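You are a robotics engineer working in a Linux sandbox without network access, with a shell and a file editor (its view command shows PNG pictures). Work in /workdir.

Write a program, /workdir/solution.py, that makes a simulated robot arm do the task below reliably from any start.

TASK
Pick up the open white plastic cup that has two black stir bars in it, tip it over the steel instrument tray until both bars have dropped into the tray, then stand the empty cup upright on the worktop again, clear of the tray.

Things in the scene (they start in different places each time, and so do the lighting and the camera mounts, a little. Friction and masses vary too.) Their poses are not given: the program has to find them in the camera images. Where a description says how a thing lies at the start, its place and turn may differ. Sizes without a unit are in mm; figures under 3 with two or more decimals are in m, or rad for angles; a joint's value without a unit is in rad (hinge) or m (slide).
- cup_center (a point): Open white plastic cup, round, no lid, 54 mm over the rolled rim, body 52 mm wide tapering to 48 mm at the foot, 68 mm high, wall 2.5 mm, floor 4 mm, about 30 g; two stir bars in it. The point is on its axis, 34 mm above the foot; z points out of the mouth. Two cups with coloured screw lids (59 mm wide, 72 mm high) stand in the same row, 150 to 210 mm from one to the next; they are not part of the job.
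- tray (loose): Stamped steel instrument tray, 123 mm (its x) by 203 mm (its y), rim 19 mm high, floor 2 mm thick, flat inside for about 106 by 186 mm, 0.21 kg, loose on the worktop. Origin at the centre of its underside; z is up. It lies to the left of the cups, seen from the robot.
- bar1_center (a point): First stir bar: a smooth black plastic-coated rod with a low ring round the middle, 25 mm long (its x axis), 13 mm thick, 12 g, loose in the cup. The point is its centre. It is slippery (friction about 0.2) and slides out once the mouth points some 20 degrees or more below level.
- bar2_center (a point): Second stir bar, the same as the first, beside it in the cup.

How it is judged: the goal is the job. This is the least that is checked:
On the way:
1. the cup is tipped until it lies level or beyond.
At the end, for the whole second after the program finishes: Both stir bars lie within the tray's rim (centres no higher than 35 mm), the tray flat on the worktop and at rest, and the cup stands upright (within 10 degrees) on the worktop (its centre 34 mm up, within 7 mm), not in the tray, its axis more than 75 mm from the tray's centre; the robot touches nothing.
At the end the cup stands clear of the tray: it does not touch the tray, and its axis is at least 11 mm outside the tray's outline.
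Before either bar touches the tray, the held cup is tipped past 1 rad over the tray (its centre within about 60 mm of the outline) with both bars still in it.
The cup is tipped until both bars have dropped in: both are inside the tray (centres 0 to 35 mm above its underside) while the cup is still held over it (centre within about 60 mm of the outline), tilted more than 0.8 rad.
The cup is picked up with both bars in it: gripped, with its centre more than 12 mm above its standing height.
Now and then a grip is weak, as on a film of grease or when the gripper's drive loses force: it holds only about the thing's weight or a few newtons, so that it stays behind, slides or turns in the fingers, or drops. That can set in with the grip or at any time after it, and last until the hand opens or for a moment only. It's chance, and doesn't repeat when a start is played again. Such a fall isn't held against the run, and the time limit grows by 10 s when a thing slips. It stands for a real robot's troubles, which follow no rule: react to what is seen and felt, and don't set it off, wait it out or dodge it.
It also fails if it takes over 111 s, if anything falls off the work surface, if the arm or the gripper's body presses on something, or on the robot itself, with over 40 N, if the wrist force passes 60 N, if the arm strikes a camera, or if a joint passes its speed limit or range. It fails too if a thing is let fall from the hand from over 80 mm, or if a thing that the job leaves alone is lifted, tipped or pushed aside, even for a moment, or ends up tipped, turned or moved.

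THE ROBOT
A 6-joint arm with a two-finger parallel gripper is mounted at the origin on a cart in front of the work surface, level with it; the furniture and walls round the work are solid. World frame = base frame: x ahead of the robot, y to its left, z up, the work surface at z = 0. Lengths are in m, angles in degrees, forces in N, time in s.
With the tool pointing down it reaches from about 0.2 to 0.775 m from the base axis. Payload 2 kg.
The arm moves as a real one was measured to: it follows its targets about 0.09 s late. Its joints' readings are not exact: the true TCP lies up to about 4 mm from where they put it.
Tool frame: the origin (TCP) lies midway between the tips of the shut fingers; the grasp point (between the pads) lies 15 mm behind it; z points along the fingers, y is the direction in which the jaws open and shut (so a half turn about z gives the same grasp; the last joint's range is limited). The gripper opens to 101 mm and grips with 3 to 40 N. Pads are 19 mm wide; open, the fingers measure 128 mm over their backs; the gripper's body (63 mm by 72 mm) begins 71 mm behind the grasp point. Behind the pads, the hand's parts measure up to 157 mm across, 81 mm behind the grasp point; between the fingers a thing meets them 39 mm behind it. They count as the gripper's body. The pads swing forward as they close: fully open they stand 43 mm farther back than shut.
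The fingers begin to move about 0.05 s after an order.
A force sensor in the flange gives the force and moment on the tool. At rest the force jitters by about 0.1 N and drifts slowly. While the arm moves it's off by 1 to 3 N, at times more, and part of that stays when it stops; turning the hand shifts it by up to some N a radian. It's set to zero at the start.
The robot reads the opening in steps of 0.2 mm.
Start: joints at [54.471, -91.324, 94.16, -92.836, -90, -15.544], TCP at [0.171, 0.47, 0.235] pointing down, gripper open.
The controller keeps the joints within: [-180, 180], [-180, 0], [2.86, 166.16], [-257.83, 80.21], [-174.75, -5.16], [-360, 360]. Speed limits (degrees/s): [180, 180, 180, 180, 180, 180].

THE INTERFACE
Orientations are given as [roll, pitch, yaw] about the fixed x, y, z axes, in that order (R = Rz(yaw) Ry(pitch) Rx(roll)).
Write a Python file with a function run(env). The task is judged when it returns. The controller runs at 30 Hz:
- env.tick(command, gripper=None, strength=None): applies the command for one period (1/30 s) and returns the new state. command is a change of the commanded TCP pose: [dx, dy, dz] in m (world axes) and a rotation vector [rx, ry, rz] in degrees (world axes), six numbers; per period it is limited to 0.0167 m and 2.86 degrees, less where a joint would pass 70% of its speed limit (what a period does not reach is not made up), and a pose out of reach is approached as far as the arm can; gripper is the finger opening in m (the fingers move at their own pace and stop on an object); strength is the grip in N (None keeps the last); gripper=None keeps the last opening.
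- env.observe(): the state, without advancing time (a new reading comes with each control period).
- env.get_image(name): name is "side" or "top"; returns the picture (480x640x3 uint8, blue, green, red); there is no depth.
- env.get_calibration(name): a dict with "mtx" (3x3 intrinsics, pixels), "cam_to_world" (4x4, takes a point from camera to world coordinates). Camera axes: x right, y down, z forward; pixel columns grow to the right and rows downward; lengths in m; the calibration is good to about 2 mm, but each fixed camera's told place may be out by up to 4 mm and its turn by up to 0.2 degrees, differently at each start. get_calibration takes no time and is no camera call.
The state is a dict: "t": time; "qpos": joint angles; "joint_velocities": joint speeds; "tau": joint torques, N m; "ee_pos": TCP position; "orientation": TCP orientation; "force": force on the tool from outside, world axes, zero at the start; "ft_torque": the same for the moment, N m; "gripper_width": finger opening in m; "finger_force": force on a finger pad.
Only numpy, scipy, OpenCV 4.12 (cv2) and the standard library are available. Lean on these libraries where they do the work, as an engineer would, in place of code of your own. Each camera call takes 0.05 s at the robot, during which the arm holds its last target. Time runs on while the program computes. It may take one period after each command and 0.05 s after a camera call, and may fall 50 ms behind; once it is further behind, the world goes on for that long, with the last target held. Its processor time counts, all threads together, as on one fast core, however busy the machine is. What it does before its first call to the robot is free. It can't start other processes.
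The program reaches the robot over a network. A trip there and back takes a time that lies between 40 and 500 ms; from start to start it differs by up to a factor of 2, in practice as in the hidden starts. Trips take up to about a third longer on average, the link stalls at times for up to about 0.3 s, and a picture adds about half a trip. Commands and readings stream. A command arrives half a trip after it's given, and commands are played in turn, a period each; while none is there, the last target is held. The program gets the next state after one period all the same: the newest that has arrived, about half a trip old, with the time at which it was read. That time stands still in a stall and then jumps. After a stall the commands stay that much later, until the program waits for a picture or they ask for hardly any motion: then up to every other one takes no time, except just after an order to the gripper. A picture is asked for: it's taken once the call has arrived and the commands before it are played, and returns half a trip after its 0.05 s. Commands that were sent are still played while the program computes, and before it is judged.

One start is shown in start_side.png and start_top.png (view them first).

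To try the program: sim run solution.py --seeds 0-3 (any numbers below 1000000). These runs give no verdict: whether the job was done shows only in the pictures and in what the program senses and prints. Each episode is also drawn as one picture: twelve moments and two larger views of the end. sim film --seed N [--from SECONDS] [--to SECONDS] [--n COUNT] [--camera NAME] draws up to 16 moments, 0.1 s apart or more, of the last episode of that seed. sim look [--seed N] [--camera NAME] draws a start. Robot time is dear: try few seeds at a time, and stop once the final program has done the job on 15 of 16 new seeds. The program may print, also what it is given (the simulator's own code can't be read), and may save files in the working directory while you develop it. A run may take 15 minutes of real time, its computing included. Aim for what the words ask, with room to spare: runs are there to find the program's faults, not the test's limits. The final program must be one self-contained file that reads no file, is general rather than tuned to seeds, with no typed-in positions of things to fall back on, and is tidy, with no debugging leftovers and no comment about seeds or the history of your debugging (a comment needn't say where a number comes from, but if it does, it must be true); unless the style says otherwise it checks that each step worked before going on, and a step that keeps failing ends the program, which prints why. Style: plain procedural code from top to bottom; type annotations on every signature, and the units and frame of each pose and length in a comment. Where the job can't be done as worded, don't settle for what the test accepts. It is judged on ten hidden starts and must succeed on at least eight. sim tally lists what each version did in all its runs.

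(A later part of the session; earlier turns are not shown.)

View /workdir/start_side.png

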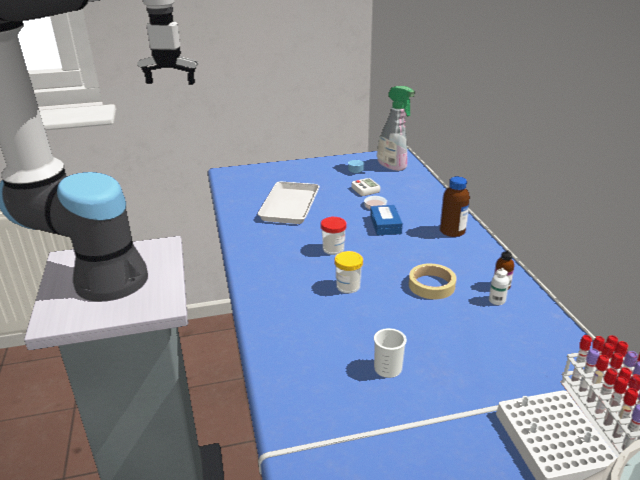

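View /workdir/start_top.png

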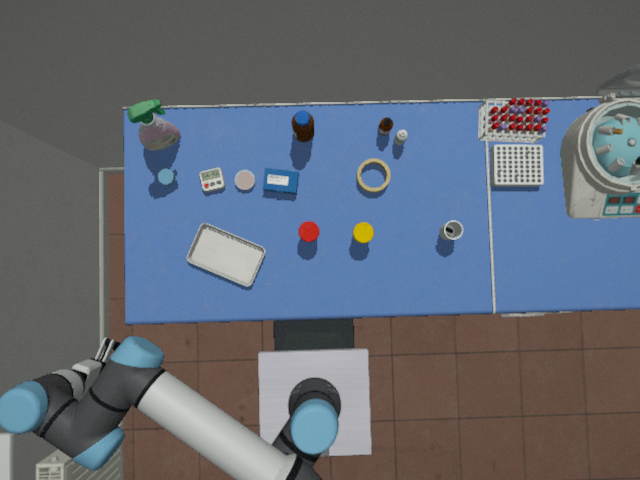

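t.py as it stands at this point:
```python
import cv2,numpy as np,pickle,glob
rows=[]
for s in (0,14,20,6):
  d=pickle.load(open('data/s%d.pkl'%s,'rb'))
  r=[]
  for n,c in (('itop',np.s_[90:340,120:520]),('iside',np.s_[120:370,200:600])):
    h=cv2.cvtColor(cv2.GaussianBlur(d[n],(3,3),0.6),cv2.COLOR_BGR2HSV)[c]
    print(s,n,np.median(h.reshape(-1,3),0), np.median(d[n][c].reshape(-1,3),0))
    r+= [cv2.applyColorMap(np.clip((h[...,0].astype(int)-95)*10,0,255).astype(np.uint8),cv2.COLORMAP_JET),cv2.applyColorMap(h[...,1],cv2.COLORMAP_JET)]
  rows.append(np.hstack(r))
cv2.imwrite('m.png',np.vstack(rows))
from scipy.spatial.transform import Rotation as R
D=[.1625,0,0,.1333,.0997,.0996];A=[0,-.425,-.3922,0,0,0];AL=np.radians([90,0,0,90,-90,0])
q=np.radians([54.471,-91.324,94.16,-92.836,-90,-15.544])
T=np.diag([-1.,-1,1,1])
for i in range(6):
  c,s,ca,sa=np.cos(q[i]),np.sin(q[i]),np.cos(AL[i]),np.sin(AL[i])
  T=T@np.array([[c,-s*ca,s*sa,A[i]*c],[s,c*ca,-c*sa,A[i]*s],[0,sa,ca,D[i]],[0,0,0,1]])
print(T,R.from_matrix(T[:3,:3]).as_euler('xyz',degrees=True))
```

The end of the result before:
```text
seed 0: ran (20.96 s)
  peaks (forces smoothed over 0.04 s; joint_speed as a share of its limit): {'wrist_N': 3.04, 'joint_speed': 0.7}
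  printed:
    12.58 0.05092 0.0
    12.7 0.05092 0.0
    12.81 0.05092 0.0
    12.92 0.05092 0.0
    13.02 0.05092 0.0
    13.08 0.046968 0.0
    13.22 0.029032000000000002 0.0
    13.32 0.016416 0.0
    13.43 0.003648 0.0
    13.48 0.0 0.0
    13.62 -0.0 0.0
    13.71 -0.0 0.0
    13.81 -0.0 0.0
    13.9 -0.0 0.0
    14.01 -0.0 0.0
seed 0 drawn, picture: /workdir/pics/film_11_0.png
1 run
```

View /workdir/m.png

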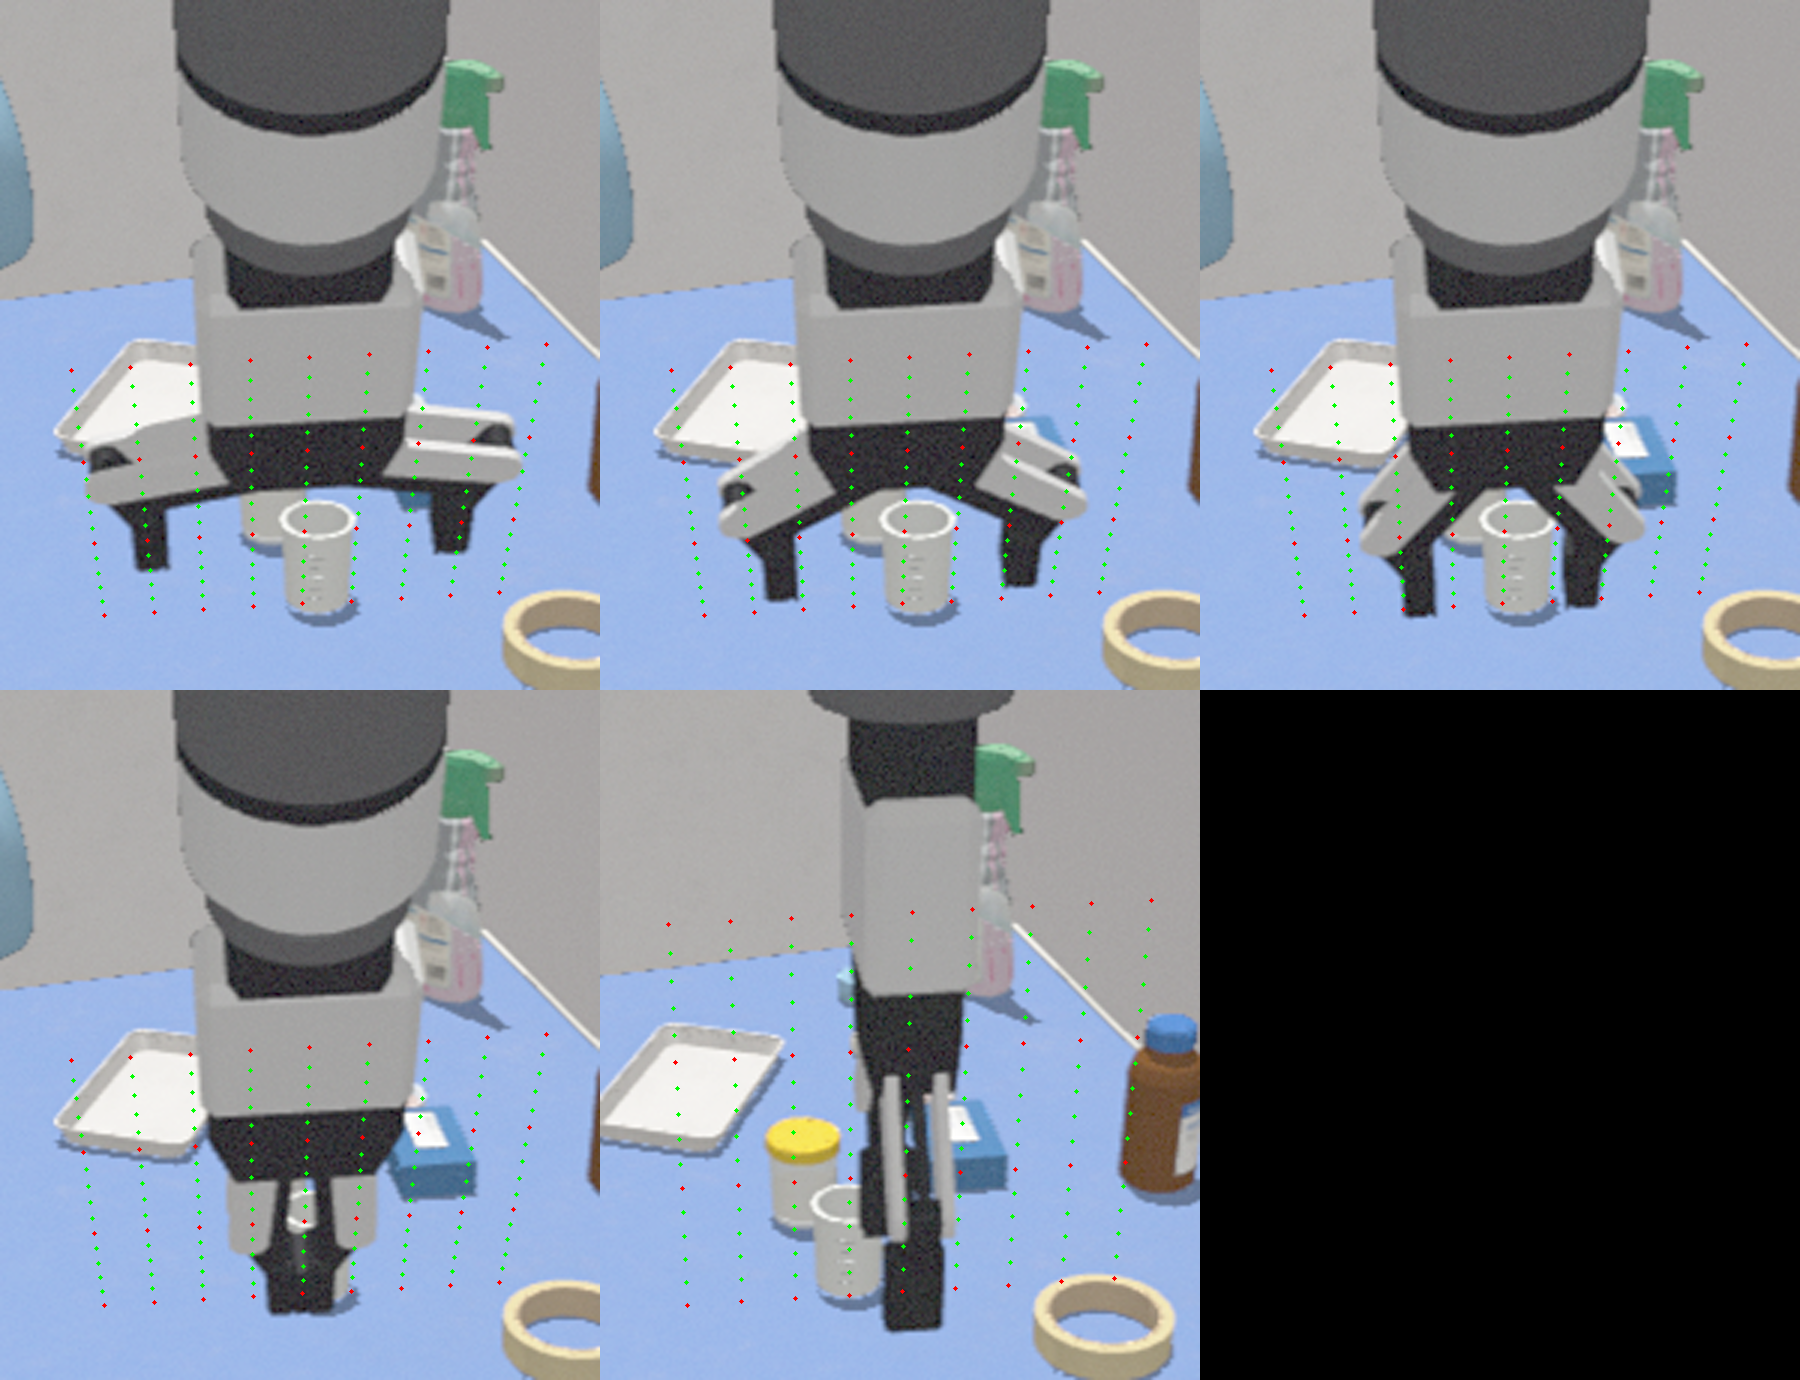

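```bash
cd /workdir; cat > solution.py <<'E'
"""Pour two stir bars from an open cup into a steel tray and stand the cup down again.

Lengths are in m and angles in degrees, in the world (robot base) frame unless noted.
A hand pose is [x, y, z, yaw, lean]: the point between the pads when they hold the cup, the
heading of the tool's x axis, and how far the fingers swing from straight down towards that
heading. The jaw axis stays level, and the cup is tipped about it.
A cup pose is [x, y, z, heading, tilt]: its centre, and its mouth swung from straight up
towards the heading.
"""
import itertools
from typing import Any

import cv2
import numpy as np
from scipy import ndimage, optimize
from scipy.spatial.transform import Rotation

Array = np.ndarray
Record = dict[str, Any]

# Things, m.
CUP_HEIGHT, CUP_RIM_RADIUS, CUP_FOOT_RADIUS, CUP_WIDTH = 0.068, 0.027, 0.024, 0.051
JAR_HEIGHT, JAR_RADIUS = 0.072, 0.0295  # the lidded cups
TRAY_HALF = np.array([0.1015, 0.0615])  # half length, half width
TRAY_RIM, TRAY_FLOOR = 0.019, 0.002

# Arm (UR5e link lengths) and hand, m.
SHOULDER_HEIGHT, UPPER_ARM, FOREARM = 0.1625, 0.425, 0.3922
WRIST_1, WRIST_2, WRIST_3, TOOL_LENGTH = 0.1333, 0.0997, 0.0996, 0.2334
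PAD_SETBACK = 0.022  # TCP to the pads' centre, along the tool, at the cup's width
OPENING = 0.084
GRIP_ABOVE_CENTRE = 0.008  # along the cup's axis
GRIP_FORCE, PLACE_FORCE = 25.0, 8.0  # N

# Obstacle grid, m.
GRID_ORIGIN, GRID_STEP, GRID_SHAPE = np.array([0.15, -0.85, 0.0]), 0.006, (125, 250, 45)

RATE = 30.0  # Hz
UP = np.array([0.0, 0.0, 1.0, 0.0, 0.0])  # 1 m up, as a change of pose
TRAVEL_HEIGHT = 0.19  # of the empty hand, m
SAFE_GAP = 0.025  # more clearance than this earns a plan nothing, m


# ---------------------------------------------------------------- cameras

def take_view(env: Any, name: str) -> Record:
    """A picture with its calibration and pixel classes."""
    calibration = env.get_calibration(name)
    image = env.get_image(name)
    hue, saturation, value = cv2.split(cv2.cvtColor(image, cv2.COLOR_BGR2HSV).astype(np.float32))
    blue = (np.abs(hue - 109) < 10) & (saturation > 70)
    top_hue, top_saturation, top_value = (np.median(c[blue]) for c in (hue, saturation, value))
    to_world = np.asarray(calibration["cam_to_world"])
    return {
        "image": image, "value": value / top_value, "eye": to_world[:3, 3],
        "matrix": calibration["mtx"] @ np.linalg.inv(to_world)[:3],
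        "worktop": (np.abs(hue - top_hue) < 7) & (np.abs(saturation / top_saturation - 1) < 0.35),
        "grey": (saturation < 0.55 * top_saturation) | (value < 0.27 * top_value),
        "vivid": (np.abs(hue - top_hue) > 30) & (saturation > 0.65 * top_saturation) & (value > 0.4 * top_value),
    }


def project(view: Record, points: Array) -> Array:
    """World points (..., 3) in m to pixels (..., 2)."""
    scaled = points @ view["matrix"][:, :3].T + view["matrix"][:, 3]
    return scaled[..., :2] / scaled[..., 2:]


def back_project(view: Record, pixels: Array, height: float) -> Array:
    """Pixels (n, 2) to world x, y (n, 2) in m on the level plane at that height."""
    matrix = view["matrix"]
    plane = np.c_[matrix[:, :2], matrix[:, 2] * height + matrix[:, 3]]
    return cv2.perspectiveTransform(np.asarray(pixels, float).reshape(-1, 1, 2), np.linalg.inv(plane))[:, 0]


def sample(image: Array, pixels: Array, outside: float = 0.0, order: int = 1) -> Array:
    """The image's values at pixels (..., 2)."""
    return ndimage.map_coordinates(image, [pixels[..., 1], pixels[..., 0]], np.float32, order, cval=outside)


def outlines(mask: Array, least_area: float) -> list[Array]:
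    """Outer contours (n, 2), in pixels, of the mask's blobs."""
    found, _ = cv2.findContours(mask.astype(np.uint8), cv2.RETR_EXTERNAL, cv2.CHAIN_APPROX_NONE)
    return [contour[:, 0] for contour in found if cv2.contourArea(contour) >= least_area]


def bench_mask(top: Record) -> Array:
    """The pixels within the worktop's edge."""
    edge = cv2.convexHull(np.vstack(outlines(top["worktop"], 1500)))
    bench = cv2.fillConvexPoly(np.zeros(top["worktop"].shape, np.uint8), edge, 1)
    return cv2.erode(bench, np.ones((7, 7), np.uint8)) > 0


# ---------------------------------------------------------------- finding things

def level(heading: Array | float) -> Array:
    """Unit vectors (..., 2) in the worktop's plane."""
    return np.stack([np.cos(np.radians(heading)), np.sin(np.radians(heading))], -1)


def tray_gap(tray: Array, points: Array) -> Array:
    """Signed distance in m from points (..., 2) to the outline of the tray [x, y, heading]."""
    local = np.abs((points - tray[:2]) @ level(tray[2] + np.array([0, 90])).T) - TRAY_HALF
    return np.linalg.norm(np.maximum(local, 0), axis=-1) + np.minimum(local.max(-1), 0)


def find_tray(top: Record) -> Array | None:
    """The tray as [x, y, heading of its long side]."""
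    mask = cv2.morphologyEx((top["grey"] & bench_mask(top)).astype(np.uint8), cv2.MORPH_OPEN, np.ones((5, 5)))
    best, least = None, 0.03
    for contour in outlines(mask, 1500):
        centre, size, heading = cv2.minAreaRect(back_project(top, contour, TRAY_RIM).astype(np.float32))
        error = np.abs(np.sort(size)[::-1] - 2 * TRAY_HALF).sum()
        if error < least:
            best, least = np.array([*centre, heading + 90 * (size[1] > size[0])]), error
    return best


def find_jars(top: Record) -> list[Array]:
    """World x, y of the lidded cups."""
    jars = []
    for contour in outlines(top["vivid"] & bench_mask(top), 150):
        rim = back_project(top, contour, JAR_HEIGHT).astype(np.float32)
        centre, radius = cv2.minEnclosingCircle(rim)
        if abs(radius - JAR_RADIUS) < 0.005 and cv2.contourArea(rim) > 0.75 * np.pi * radius ** 2:
            jars.append(np.array(centre))
    return jars


def find_cup(top: Record) -> Array | None:
    dark = top["value"] < 0.3
    best, most = None, 5
    for contour in outlines(top["grey"] & bench_mask(top), 150):
        rim = back_project(top, contour, CUP_HEIGHT)
        inside = cv2.fillPoly(np.zeros(dark.shape, np.uint8), [contour], 1) > 0
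        out = rim.mean(0) - top["eye"][:2]
        far = rim[(rim - rim.mean(0)) @ out > -0.3 * CUP_RIM_RADIUS * np.linalg.norm(out)]
        fit = optimize.least_squares(lambda c: np.linalg.norm(far - c, axis=1) - 0.0258, rim.mean(0))
        if np.abs(fit.fun).mean() < 0.0015 and dark[inside].sum() > most:
            best, most = np.array([*fit.x, CUP_HEIGHT / 2, 0, 0]), dark[inside].sum()
    return best


def map_obstacles(views: list[Record], tray: Array, cup: Array) -> Array:
    """Distance in m from each grid cell to the nearest thing other than the cup."""
    top, side = views
    cells = GRID_ORIGIN + GRID_STEP * np.moveaxis(np.indices(GRID_SHAPE), 0, -1)
    ground = cells[:, :, 0, :2]
    things = ndimage.binary_opening(~top["worktop"] & bench_mask(top), np.ones((2, 2)))
    seen = sample(things, project(top, cells), 0, 0) * sample(~side["worktop"], project(side, cells), 1, 0)
    heights = np.cumprod(seen[:, :, 1:], axis=2).sum(2) * GRID_STEP
    heights[np.linalg.norm(ground - cup[:2], axis=-1) < CUP_RIM_RADIUS + 0.02] = 0
    gap = tray_gap(tray, ground)
    heights[gap < 0.012] = 0
    heights[(gap < 0) & (gap > -0.01)] = TRAY_RIM
    for jar in find_jars(top):
        distance = np.linalg.norm(ground - jar, axis=-1)
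        heights[distance < JAR_RADIUS + 0.02] = 0
        heights[distance < JAR_RADIUS] = JAR_HEIGHT
    solid = (cells[..., 2] <= heights[..., None] + 1e-6) & (heights[..., None] > 0)
    return ndimage.distance_transform_edt(~solid, GRID_STEP).astype(np.float32) - GRID_STEP / 2


# ---------------------------------------------------------------- geometry of hand and arm

def tool_rotation(poses: Array) -> Rotation:
    """Tool-to-world rotation of hand poses (5,) or (n, 5)."""
    return Rotation.from_euler("xyz", np.stack([np.full_like(poses[..., 3], 180), -poses[..., 4], poses[..., 3]], -1), degrees=True)


def hand_pose(state: Record) -> Array:
    """The hand pose that the robot reports, its yaw within 180 degrees of the y axis."""
    _, pitch, yaw = state["orientation"]
    pose = np.array([*state["ee_pos"], (yaw + 90) % 360 - 90, -pitch])
    pose[:3] -= PAD_SETBACK * tool_rotation(pose).as_matrix()[:, 2]
    return pose


def hand_spheres(opening: float) -> Array:
    """Spheres [x, y, z, radius] that cover the hand, in the tool frame about the pads' centre."""
    half, back = opening / 2, np.interp(opening, [0, 0.051, 0.08, 0.101], [0, 0.007, 0.021, 0.043])
    finger = [(half + 0.005, -back - 0.008, 0.011), (half + 0.006, -back - 0.024, 0.012),
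              (half + 0.018, -back - 0.042, 0.016), (half / 2 + 0.026, -back / 2 - 0.072, 0.018),
              (0.015, -0.1, 0.026), (0.016, -0.125, 0.031), (0.016, -0.155, 0.033)]
    spheres = [(0, sign * y, z, radius) for y, z, radius in finger for sign in (-1, 1)]
    spheres += [(0, 0, z, 0.05) for z in (-0.2, -0.24, -0.28)]
    return np.array(spheres) + [0, 0, PAD_SETBACK, 0]


def cup_spheres(lean: float) -> Array:
    """Spheres that cover a cup which is upright when the hand has that lean; same frame."""
    along = np.array([-0.016, 0.0, 0.018]) - GRIP_ABOVE_CENTRE
    axis = tool_rotation(np.array([0, 0, 0, 0, lean], float)).as_matrix()[2]
    return np.c_[along[:, None] * axis, [0.028, 0.027, 0.03]]


def arm_points(poses: Array, frames: Array) -> tuple[Array, Array]:
    """Elbow, forearm end and the two wrist joints (n, 4, 3), and whether the arm is at ease there."""
    fingers = frames[:, :, 2]
    wrist_2 = poses[:, :3] - (TOOL_LENGTH + WRIST_3 - PAD_SETBACK) * fingers
    radius = np.maximum(np.linalg.norm(wrist_2[:, :2], axis=1), 1.01 * WRIST_1)
    base = np.degrees(np.arctan2(wrist_2[:, 1], wrist_2[:, 0]) - np.arcsin(WRIST_1 / radius))
    ahead, across = (np.pad(level(base + turn), ((0, 0), (0, 1))) for turn in (0, 90))
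    link = np.cross(fingers, across)
    bend = np.linalg.norm(link, axis=1)
    wrist_1 = wrist_2 - WRIST_2 * link / bend[:, None]
    out, rise = (wrist_1 * ahead).sum(1), wrist_1[:, 2] - SHOULDER_HEIGHT
    span = np.hypot(out, rise)
    lift = np.arctan2(rise, out) + np.arccos(np.clip((UPPER_ARM ** 2 + span ** 2 - FOREARM ** 2) / (2 * UPPER_ARM * span), -1, 1))
    elbow = UPPER_ARM * np.cos(lift)[:, None] * ahead + np.outer(SHOULDER_HEIGHT + UPPER_ARM * np.sin(lift), [0, 0, 1])
    at_ease = (out > 0.22) & (span < 0.78) & (bend > 0.3)
    return np.stack([elbow, wrist_1 - WRIST_1 * across, wrist_1, wrist_2], 1), at_ease


def clearance(obstacles: Array, poses: Array, spheres: Array) -> Array:
    """For each hand pose (n, 5), the least gap in m of hand, load and wrist to anything else."""
    frames = tool_rotation(poses).as_matrix()
    joints, at_ease = arm_points(poses, frames)
    hand = poses[:, None, :3] + np.einsum("nij,kj->nki", frames, spheres[:, :3])
    centres, radii = np.concatenate([hand, joints[:, 1:]], 1), np.r_[spheres[:, 3], [0.07] * 3]
    cells = np.moveaxis((centres - GRID_ORIGIN) / GRID_STEP, -1, 0)
    gaps = ndimage.map_coordinates(obstacles, cells, order=1, cval=1.0) - radii
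    above_worktop = (centres[..., 2] - radii)[:, np.abs(radii - 0.029) > 0.0025]
    forearm = joints[:, :1] + np.linspace(0.3, 1, 5)[:, None] * (joints[:, 1:2] - joints[:, :1])
    own = np.linalg.norm(hand[:, :, None] - forearm[:, None], axis=-1).min(2) - spheres[:, 3] - 0.055
    least = np.min([gaps.min(1), above_worktop.min(1), own.min(1)], axis=0)
    return np.where(at_ease, least, -1.0)


def densify(path: list[Array], count: int) -> Array:
    """Poses along the straight legs between the path's poses."""
    return np.vstack([np.linspace(a, b, count) for a, b in itertools.pairwise(path)])


def path_gaps(obstacles: Array, paths: list[list[Array]], spheres: Array, count: int) -> Array:
    """The least clearance in m along each of some paths with equally many legs."""
    poses = np.vstack([densify(path, count) for path in paths])
    return clearance(obstacles, poses, spheres).reshape(len(paths), -1).min(1)


# ---------------------------------------------------------------- planning

def plan_grasps(obstacles: Array, cup: Array) -> list[tuple[float, Array]]:
    poses = [np.array([*cup[:2], cup[2] + GRIP_ABOVE_CENTRE, yaw, lean])
             for yaw in range(10, 171, 10) for lean in (-55, -45, 45, 55)]
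    gaps = path_gaps(obstacles, [[p, p + 0.1 * UP] for p in poses], hand_spheres(OPENING), 4)
    scores = [min(g, SAFE_GAP) + 0.0003 * abs(p[4]) - 0.0001 * abs(p[3] - 90) for g, p in zip(gaps, poses)]
    return [(gaps[i], poses[i]) for i in np.argsort(scores)[::-1] if gaps[i] > 0]


def pour_path(tray: Array, yaw: float, lean: float, tilt: float) -> list[Array]:
    """Hand poses that tip the cup from upright to tilt, its mouth low over the tray's centre."""
    forward = np.sign(lean) * level(yaw)
    poses = []
    for angle in np.linspace(0, tilt, 11):
        sin, cos = np.sin(np.radians(angle)), np.cos(np.radians(angle))
        to_lip, to_foot = CUP_HEIGHT / 2 - GRIP_ABOVE_CENTRE, CUP_HEIGHT / 2 + GRIP_ABOVE_CENTRE
        below = max(to_foot * cos + CUP_FOOT_RADIUS * sin, CUP_RIM_RADIUS * sin - to_lip * cos)
        poses.append(np.array([*(tray[:2] - 0.025 * forward), 0.028 + below, yaw, lean - np.sign(lean) * angle]))
    return poses


def plan_pour(obstacles: Array, tray: Array, grasp: Array, tilt: float) -> tuple[float, list[Array]]:
    yaws = np.arange(0, 181, 10)
    paths = [pour_path(tray, yaw, grasp[4], tilt) for yaw in yaws]
    gaps = path_gaps(obstacles, paths, hand_spheres(CUP_WIDTH), 2)
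    scores = np.minimum(gaps, SAFE_GAP) + 0.015 * np.abs(level(yaws) @ level(tray[2])) - 0.00003 * np.abs(yaws - grasp[3])
    best = np.argmax(scores)
    return gaps[best], paths[best]


def plan_carry(obstacles: Array, start: Array, goal: Array, lean: float) -> tuple[float, list[Array]]:
    paths, costs = [], []
    shifts = (0, -0.05, 0.05, -0.1, 0.1, -0.15)
    for height, first, second in itertools.product((0.03, 0.05, 0.11), shifts, shifts):
        a, b = start.copy(), goal.copy()
        a[2] = b[2] = height + CUP_HEIGHT / 2 + GRIP_ABOVE_CENTRE
        via = [a + share * (b - a) + [shift, 0, 0, 0, 0] for share, shift in ((0.1, first), (0.75, second))]
        paths.append([a, *via, b])
        costs.append(0.12 * height + 0.01 * (abs(first) + abs(second)))
    gaps = path_gaps(obstacles, paths, np.vstack([hand_spheres(CUP_WIDTH), cup_spheres(lean)]), 14)
    best = np.argmax(np.minimum(gaps, SAFE_GAP) - costs)
    return gaps[best], paths[best]


# ---------------------------------------------------------------- moving

def pause(env: Any, seconds: float, opening: float | None = None, force: float | None = None) -> Record:
    for _ in range(round(seconds * RATE)):
        env.tick(np.zeros(6), opening, force)
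    return env.observe()


def move(env: Any, path: list[Array], speed: float = 0.3, turn_rate: float = 60.0) -> bool:
    poses = np.array([hand_pose(env.observe()), *path])
    legs = np.diff(poses, axis=0)
    times = np.r_[0, np.cumsum(np.maximum(np.linalg.norm(legs[:, :3], axis=1) / speed, np.linalg.norm(legs[:, 3:], axis=1) / turn_rate) + 1e-6)]
    ticks = np.linspace(0, times[-1], int(times[-1] * RATE) + 2)
    track = np.stack([np.interp(ticks, times, column) for column in poses.T], 1)
    track = ndimage.uniform_filter1d(np.pad(track, ((5, 5), (0, 0)), "edge"), 9, axis=0, mode="nearest")
    rotations = tool_rotation(track)
    tcp = track[:, :3] + PAD_SETBACK * rotations.as_matrix()[:, :, 2]
    for command in np.c_[np.diff(tcp, axis=0), (rotations[1:] * rotations[:-1].inv()).as_rotvec(degrees=True)]:
        env.tick(command)
    for _ in range(45):
        error = np.abs(hand_pose(env.tick(np.zeros(6))) - poses[-1])
        if error[:3].max() < 0.0005 and error[3:].max() < 0.2:
            return True
    print("off", error)
    return False


def run(env: Any) -> None:
    home = hand_pose(env.observe())
    look = lambda: [take_view(env, name) for name in ("top", "side")]
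    views = look()
    tray, cup = find_tray(views[0]), find_cup(views[0])
    obstacles = map_obstacles(views, tray, cup)
    gap, grasp = plan_grasps(obstacles, cup)[0]
    gap2, pour = plan_pour(obstacles, tray, grasp, 122)
    gap3, carry = plan_carry(obstacles, grasp, pour[0], grasp[4])
    print(tray.round(3), grasp.round(3), pour[0].round(3), np.round([gap, gap2, gap3, carry[0][2]], 3))
    above = grasp + (TRAVEL_HEIGHT - grasp[2]) * UP
    pause(env, 0.04, OPENING, GRIP_FORCE)
    move(env, [above, grasp + 0.06 * UP])
    move(env, [grasp], 0.1)
    pause(env, 1.3, 0.0, GRIP_FORCE)
    move(env, carry[:1], 0.1)
    look()
    move(env, carry[1:] + pour[:1], 0.2)
    look()
    move(env, pour[1:8], 0.2, 50)
    look()
    move(env, pour[8:], 0.2, 20)
    pause(env, 0.7)
    look()
    move(env, pour[::-1])
    look()
    move(env, carry[::-1], 0.2)
    move(env, [grasp + 0.001 * UP], 0.04)
    pause(env, 1.2, OPENING)
    move(env, [grasp + 0.06 * UP], 0.1)
    move(env, [above, home])
    look()
E
cat > harness.txt <<'E'


# ======== development harness (appended to a copy of the solution)
import pickle as _pk, os as _os
class _Env:
    def __init__(s, env): s.e=env; s.log=[]; s.ims=[]; s.g=None; s.f=None
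    def observe(s): return s.e.observe()
    def get_calibration(s,n): return s.e.get_calibration(n)
    def get_image(s,n):
        im=s.e.get_image(n); s.ims.append((n,im,s.e.observe())); return im
    def tick(s,c,gripper=None,strength=None):
        if gripper is not None: s.g=gripper
        if strength is not None: s.f=strength
        g,f=_fault(s,gripper,strength)
        st=s.e.tick(c,g,f); s.log.append((st,s.g,s.f)); return st
def _fault(s,g,f): return g,f
_run=run
def run(env):
    e=_Env(env)
    try: _run(e)
    finally:
        c={n:env.get_calibration(n) for n in ('top','side')}
        k='%.4f_%.4f'%tuple(c['top']['cam_to_world'][:2,3])
        _pk.dump((c,e.log,e.ims),open('/workdir/logs/%s.pk'%k,'wb')); print('LOG',k)
E
cat > go.sh <<'E'
#!/bin/bash
# go.sh seeds [fault file] [tag]
mkdir -p logs; cat solution.py harness.txt $2 > dev.py
sim run dev.py --seeds $1 > o.txt
awk -v t="$3" '/^seed [0-9]+:/{s=$2;sub(":","",s)} /LOG/{system("mv logs/"$2".pk logs/s"s t".pk")}' o.txt
grep -v "LOG\|printed:" o.txt | sed 's/(forces smoothed.*limit)//'
E
chmod +x go.sh
cat > off.py <<'E'
import pickle,numpy as np,cv2,time,glob
import solution as S
np.set_printoptions(precision=3,suppress=True,linewidth=170)
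class E:
    def __init__(s,c,im): s.c=c;s.im=im
    def get_calibration(s,n): return s.c[n]
    def get_image(s,n): return s.im[n]
def start(k):
    d=pickle.load(open('data/s%d.pkl'%k,'rb')); e=E(d,{'top':d['itop'],'side':d['iside']})
    return [S.take_view(e,n) for n in ('top','side')]
def load(k):
    c,log,ims=pickle.load(open('logs/s%s.pk'%k,'rb'))
    return log,[([S.take_view(E(c,{n:im}),n) for n,im,_ in ims[i:i+2]],ims[i+1][2]) for i in range(0,len(ims)-1,2)]
E
cat > t.py <<'E'
from off import *
r=[]
for k in (0,3,4,6,9,11,14,20):
    v=start(k);t=time.process_time()
    tray,cup=S.find_tray(v[0]),S.find_cup(v[0]);print(k,tray,cup,len(S.find_jars(v[0])))
    ob=S.map_obstacles(v,tray,cup);t1=time.process_time()
    g,gr=S.plan_grasps(ob,cup)[0];g2,p=S.plan_pour(ob,tray,gr,122);g3,c=S.plan_carry(ob,gr,p[0],gr[4])
    print('  ',gr,p[0],np.array([g,g2,g3,c[0][2],t1-t,time.process_time()-t1]))
    h=(ob<0).sum(2)*6; r.append(cv2.resize(cv2.applyColorMap(np.clip(h*1.3,0,255).astype(np.uint8)[::-1,::-1],cv2.COLORMAP_JET),None,fx=3,fy=3,interpolation=0))
cv2.imwrite('m.png',np.vstack([np.hstack(r[i:i+2]) for i in range(0,8,2)]))
E
python3 t.py
```

View /workdir/m.png

```text
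0 [ 0.46   0.256 57.309] [ 0.509 -0.068  0.034  0.     0.   ] 2
   [ 0.509 -0.068  0.042 90.    55.   ] [ 0.452  0.233  0.07  70.    55.   ] [0.037 0.022 0.025 0.152 0.334 0.052]
3 [  0.398   0.291 113.564] [ 0.469 -0.441  0.034  0.     0.   ] 2
   [  0.469  -0.441   0.042  90.    -55.   ] [  0.39    0.314   0.07  110.    -55.   ] [0.034 0.024 0.019 0.092 0.242 0.051]
4 [ 0.517  0.29  89.289] [ 0.62  -0.038  0.034  0.     0.   ] 2
   [ 0.62  -0.038  0.042 90.    55.   ] [ 0.517  0.265  0.07  90.    55.   ] [0.024 0.025 0.019 0.092 0.247 0.05 ]
6 [ 0.45   0.197 97.433] None 2
Traceback (most recent call last):
  File "/workdir/t.py", line 6, in <module>
    ob=S.map_obstacles(v,tray,cup);t1=time.process_time()
  File "/workdir/solution.py", line 152, in map_obstacles
    heights[np.linalg.norm(ground - cup[:2], axis=-1) < CUP_RIM_RADIUS + 0.02] = 0
                                    ~~~^^^^
TypeError: 'NoneType' object is not subscriptable
```

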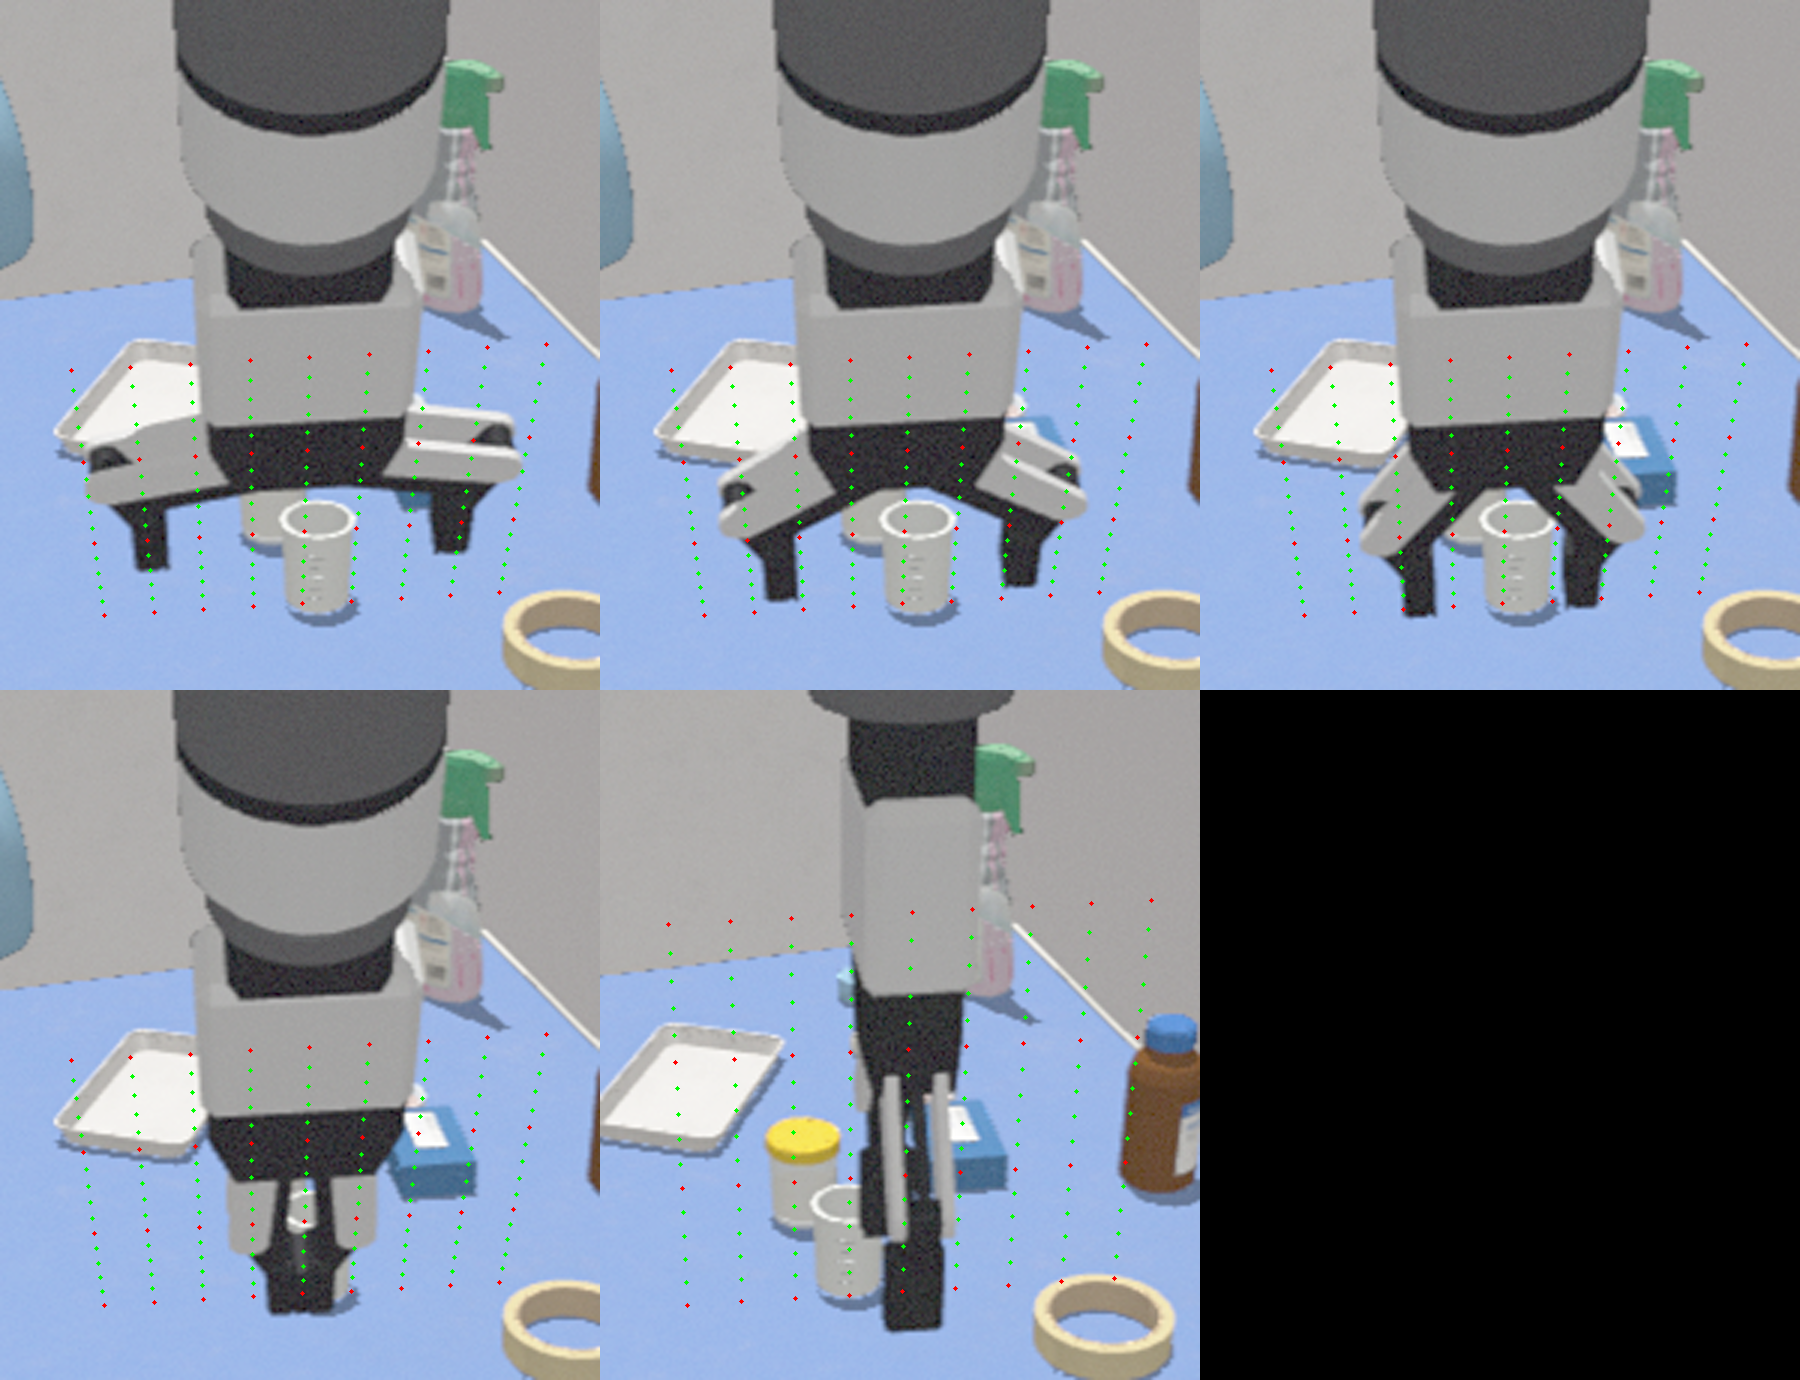

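```bash
cd /workdir; cat > t2.py <<'E'
from off import *
d=pickle.load(open('data/s0.pkl','rb'));r=[]
for i in range(4,25):
    v=S.take_view(E(d,{'top':cv2.imread('pics/look_%d.png'%i)}),'top')
    o=[]
    for c in S.outlines(v['grey']&S.bench_mask(v),150):
        m=cv2.fillPoly(np.zeros((480,640),np.uint8),[c],1)>0
        if m.sum()<450 and c[:,1].mean()>150 and c[:,0].mean()>290: 
            o.append((int(m.sum()),np.percentile(v['value'][m],[3,10,50,90])))
            x,y=c.mean(0).astype(int)
    print(i,o,S.find_tray(v) is not None,len(S.find_jars(v)))
E
python3 t2.py
```

```text
4 [(332, array([0.188, 0.249, 0.89 , 1.11 ]))] True 2
5 [(352, array([0.11 , 0.257, 0.77 , 1.053]))] True 2
6 [(390, array([0.221, 0.511, 0.606, 1.065]))] True 2
7 [(339, array([0.21 , 0.253, 0.735, 0.996]))] True 2
8 [(313, array([0.197, 0.265, 0.788, 0.979]))] True 2
9 [(320, array([0.403, 0.513, 0.757, 0.961]))] True 2
10 [(374, array([0.213, 0.425, 0.62 , 1.011]))] True 2
11 [(313, array([0.189, 0.256, 0.865, 1.016]))] True 2
12 [(195, array([0.974, 1.007, 1.079, 1.089]))] True 2
13 [(336, array([0.314, 0.376, 0.773, 1.081]))] True 2
14 [(397, array([0.144, 0.451, 0.706, 1.011]))] True 2
15 [(316, array([0.174, 0.263, 0.797, 1.026]))] True 2
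16 [(335, array([0.368, 0.423, 0.896, 1.077]))] True 2
17 [(364, array([0.202, 0.338, 0.713, 1.078]))] True 2
18 [(319, array([0.432, 0.477, 0.824, 0.975]))] True 2
19 [(310, array([0.199, 0.26 , 0.827, 1.001]))] True 2
20 [(380, array([0.377, 0.481, 0.719, 1.062]))] True 2
21 [(357, array([0.206, 0.357, 0.743, 1.08 ]))] True 2
22 [(322, array([0.294, 0.393, 0.806, 1.067]))] True 2
23 [(317, array([0.116, 0.2  , 0.767, 1.104]))] True 2
24 [(349, array([0.245, 0.362, 0.532, 0.979]))] True 2
```

```bash
cd /workdir; python3 - <<'E'
s=open('solution.py').read()
s=s.replace('''    to_world = np.asarray(calibration["cam_to_world"])
''','''    black = np.percentile(value, 0.3)
    value, top_value = (value - black) / (top_value - black), 1
    to_world = np.asarray(calibration["cam_to_world"])
''')
open('solution.py','w').write(s)
E
python3 t2.py | cut -c1-70; python3 t.py
```

View /workdir/m.png

```text
4 [(332, array([0.013, 0.087, 0.866, 1.134]))] True 2
5 [(352, array([-0.034,  0.137,  0.733,  1.061]))] True 2
6 [(390, array([0.075, 0.419, 0.532, 1.077]))] True 2
7 [(339, array([0.102, 0.151, 0.699, 0.995]))] True 2
8 [(313, array([0.094, 0.171, 0.76 , 0.977]))] True 2
9 [(320, array([0.312, 0.439, 0.72 , 0.955]))] True 2
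10 [(374, array([0.122, 0.359, 0.576, 1.013]))] True 2
11 [(313, array([0.074, 0.15 , 0.845, 1.018]))] True 2
12 [(195, array([0.97 , 1.009, 1.091, 1.104]))] True 2
13 [(336, array([0.13 , 0.209, 0.712, 1.103]))] True 2
14 [(397, array([-0.007,  0.354,  0.654,  1.013]))] True 2
15 [(316, array([0.045, 0.148, 0.765, 1.03 ]))] True 2
16 [(335, array([0.218, 0.286, 0.871, 1.095]))] True 2
17 [(364, array([0.056, 0.218, 0.66 , 1.092]))] True 2
18 [(319, array([0.266, 0.325, 0.773, 0.968]))] True 2
19 [(310, array([0.076, 0.146, 0.8  , 1.001]))] True 2
20 [(380, array([0.198, 0.333, 0.639, 1.08 ]))] True 2
21 [(357, array([0.061, 0.239, 0.696, 1.095]))] True 2
22 [(322, array([0.112, 0.236, 0.755, 1.084]))] True 2
23 [(317, array([-0.083,  0.02 ,  0.714,  1.128]))] True 2
24 [(349, array([0.034, 0.184, 0.401, 0.973]))] True 2
0 [ 0.46   0.256 57.309] [ 0.509 -0.068  0.034  0.     0.   ] 2
   [ 0.509 -0.068  0.042 90.    55.   ] [ 0.452  0.233  0.07  70.    55.   ] [0.037 0.022 0.025 0.152 0.321 0.054]
3 [  0.398   0.291 113.564] [ 0.469 -0.441  0.034  0.     0.   ] 2
   [  0.469  -0.441   0.042  90.    -55.   ] [  0.39    0.314   0.07  110.    -55.   ] [0.034 0.024 0.019 0.092 0.247 0.052]
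4 [ 0.517  0.29  89.289] [ 0.62  -0.038  0.034  0.     0.   ] 2
   [ 0.62  -0.038  0.042 90.    55.   ] [ 0.517  0.265  0.07  90.    55.   ] [0.024 0.025 0.019 0.092 0.259 0.054]
6 [ 0.45   0.197 97.433] [ 0.544 -0.222  0.034  0.     0.   ] 2
   [ 0.544 -0.222  0.042 80.    45.   ] [ 0.45   0.172  0.07  90.    45.   ] [0.024 0.023 0.019 0.092 0.263 0.052]
9 [  0.484   0.267 108.529] [0.544 0.111 0.034 0.    0.   ] 2
   [ 0.544  0.111  0.042 80.    55.   ] [  0.489   0.242   0.07  100.     55.   ] [0.03  0.022 0.019 0.092 0.236 0.051]
11 [ 0.486  0.182 72.508] [ 0.506 -0.399  0.034  0.     0.   ] 2
   [  0.506  -0.399   0.042  90.    -55.   ] [  0.495   0.206   0.07   70.    -55.   ] [0.028 0.024 0.019 0.092 0.243 0.053]
14 [  0.423   0.327 132.773] [ 0.419 -0.278  0.034  0.     0.   ] 2
   [  0.419  -0.278   0.042  90.    -55.   ] [  0.407   0.346   0.07  130.    -55.   ] [0.027 0.024 0.019 0.092 0.293 0.051]
20 [ 0.375  0.218 82.28 ] [ 0.473 -0.076  0.034  0.     0.   ] 2
   [ 0.473 -0.076  0.042 90.    55.   ] [ 0.375  0.193  0.07  90.    55.   ] [0.037 0.023 0.019 0.092 0.245 0.052]
```

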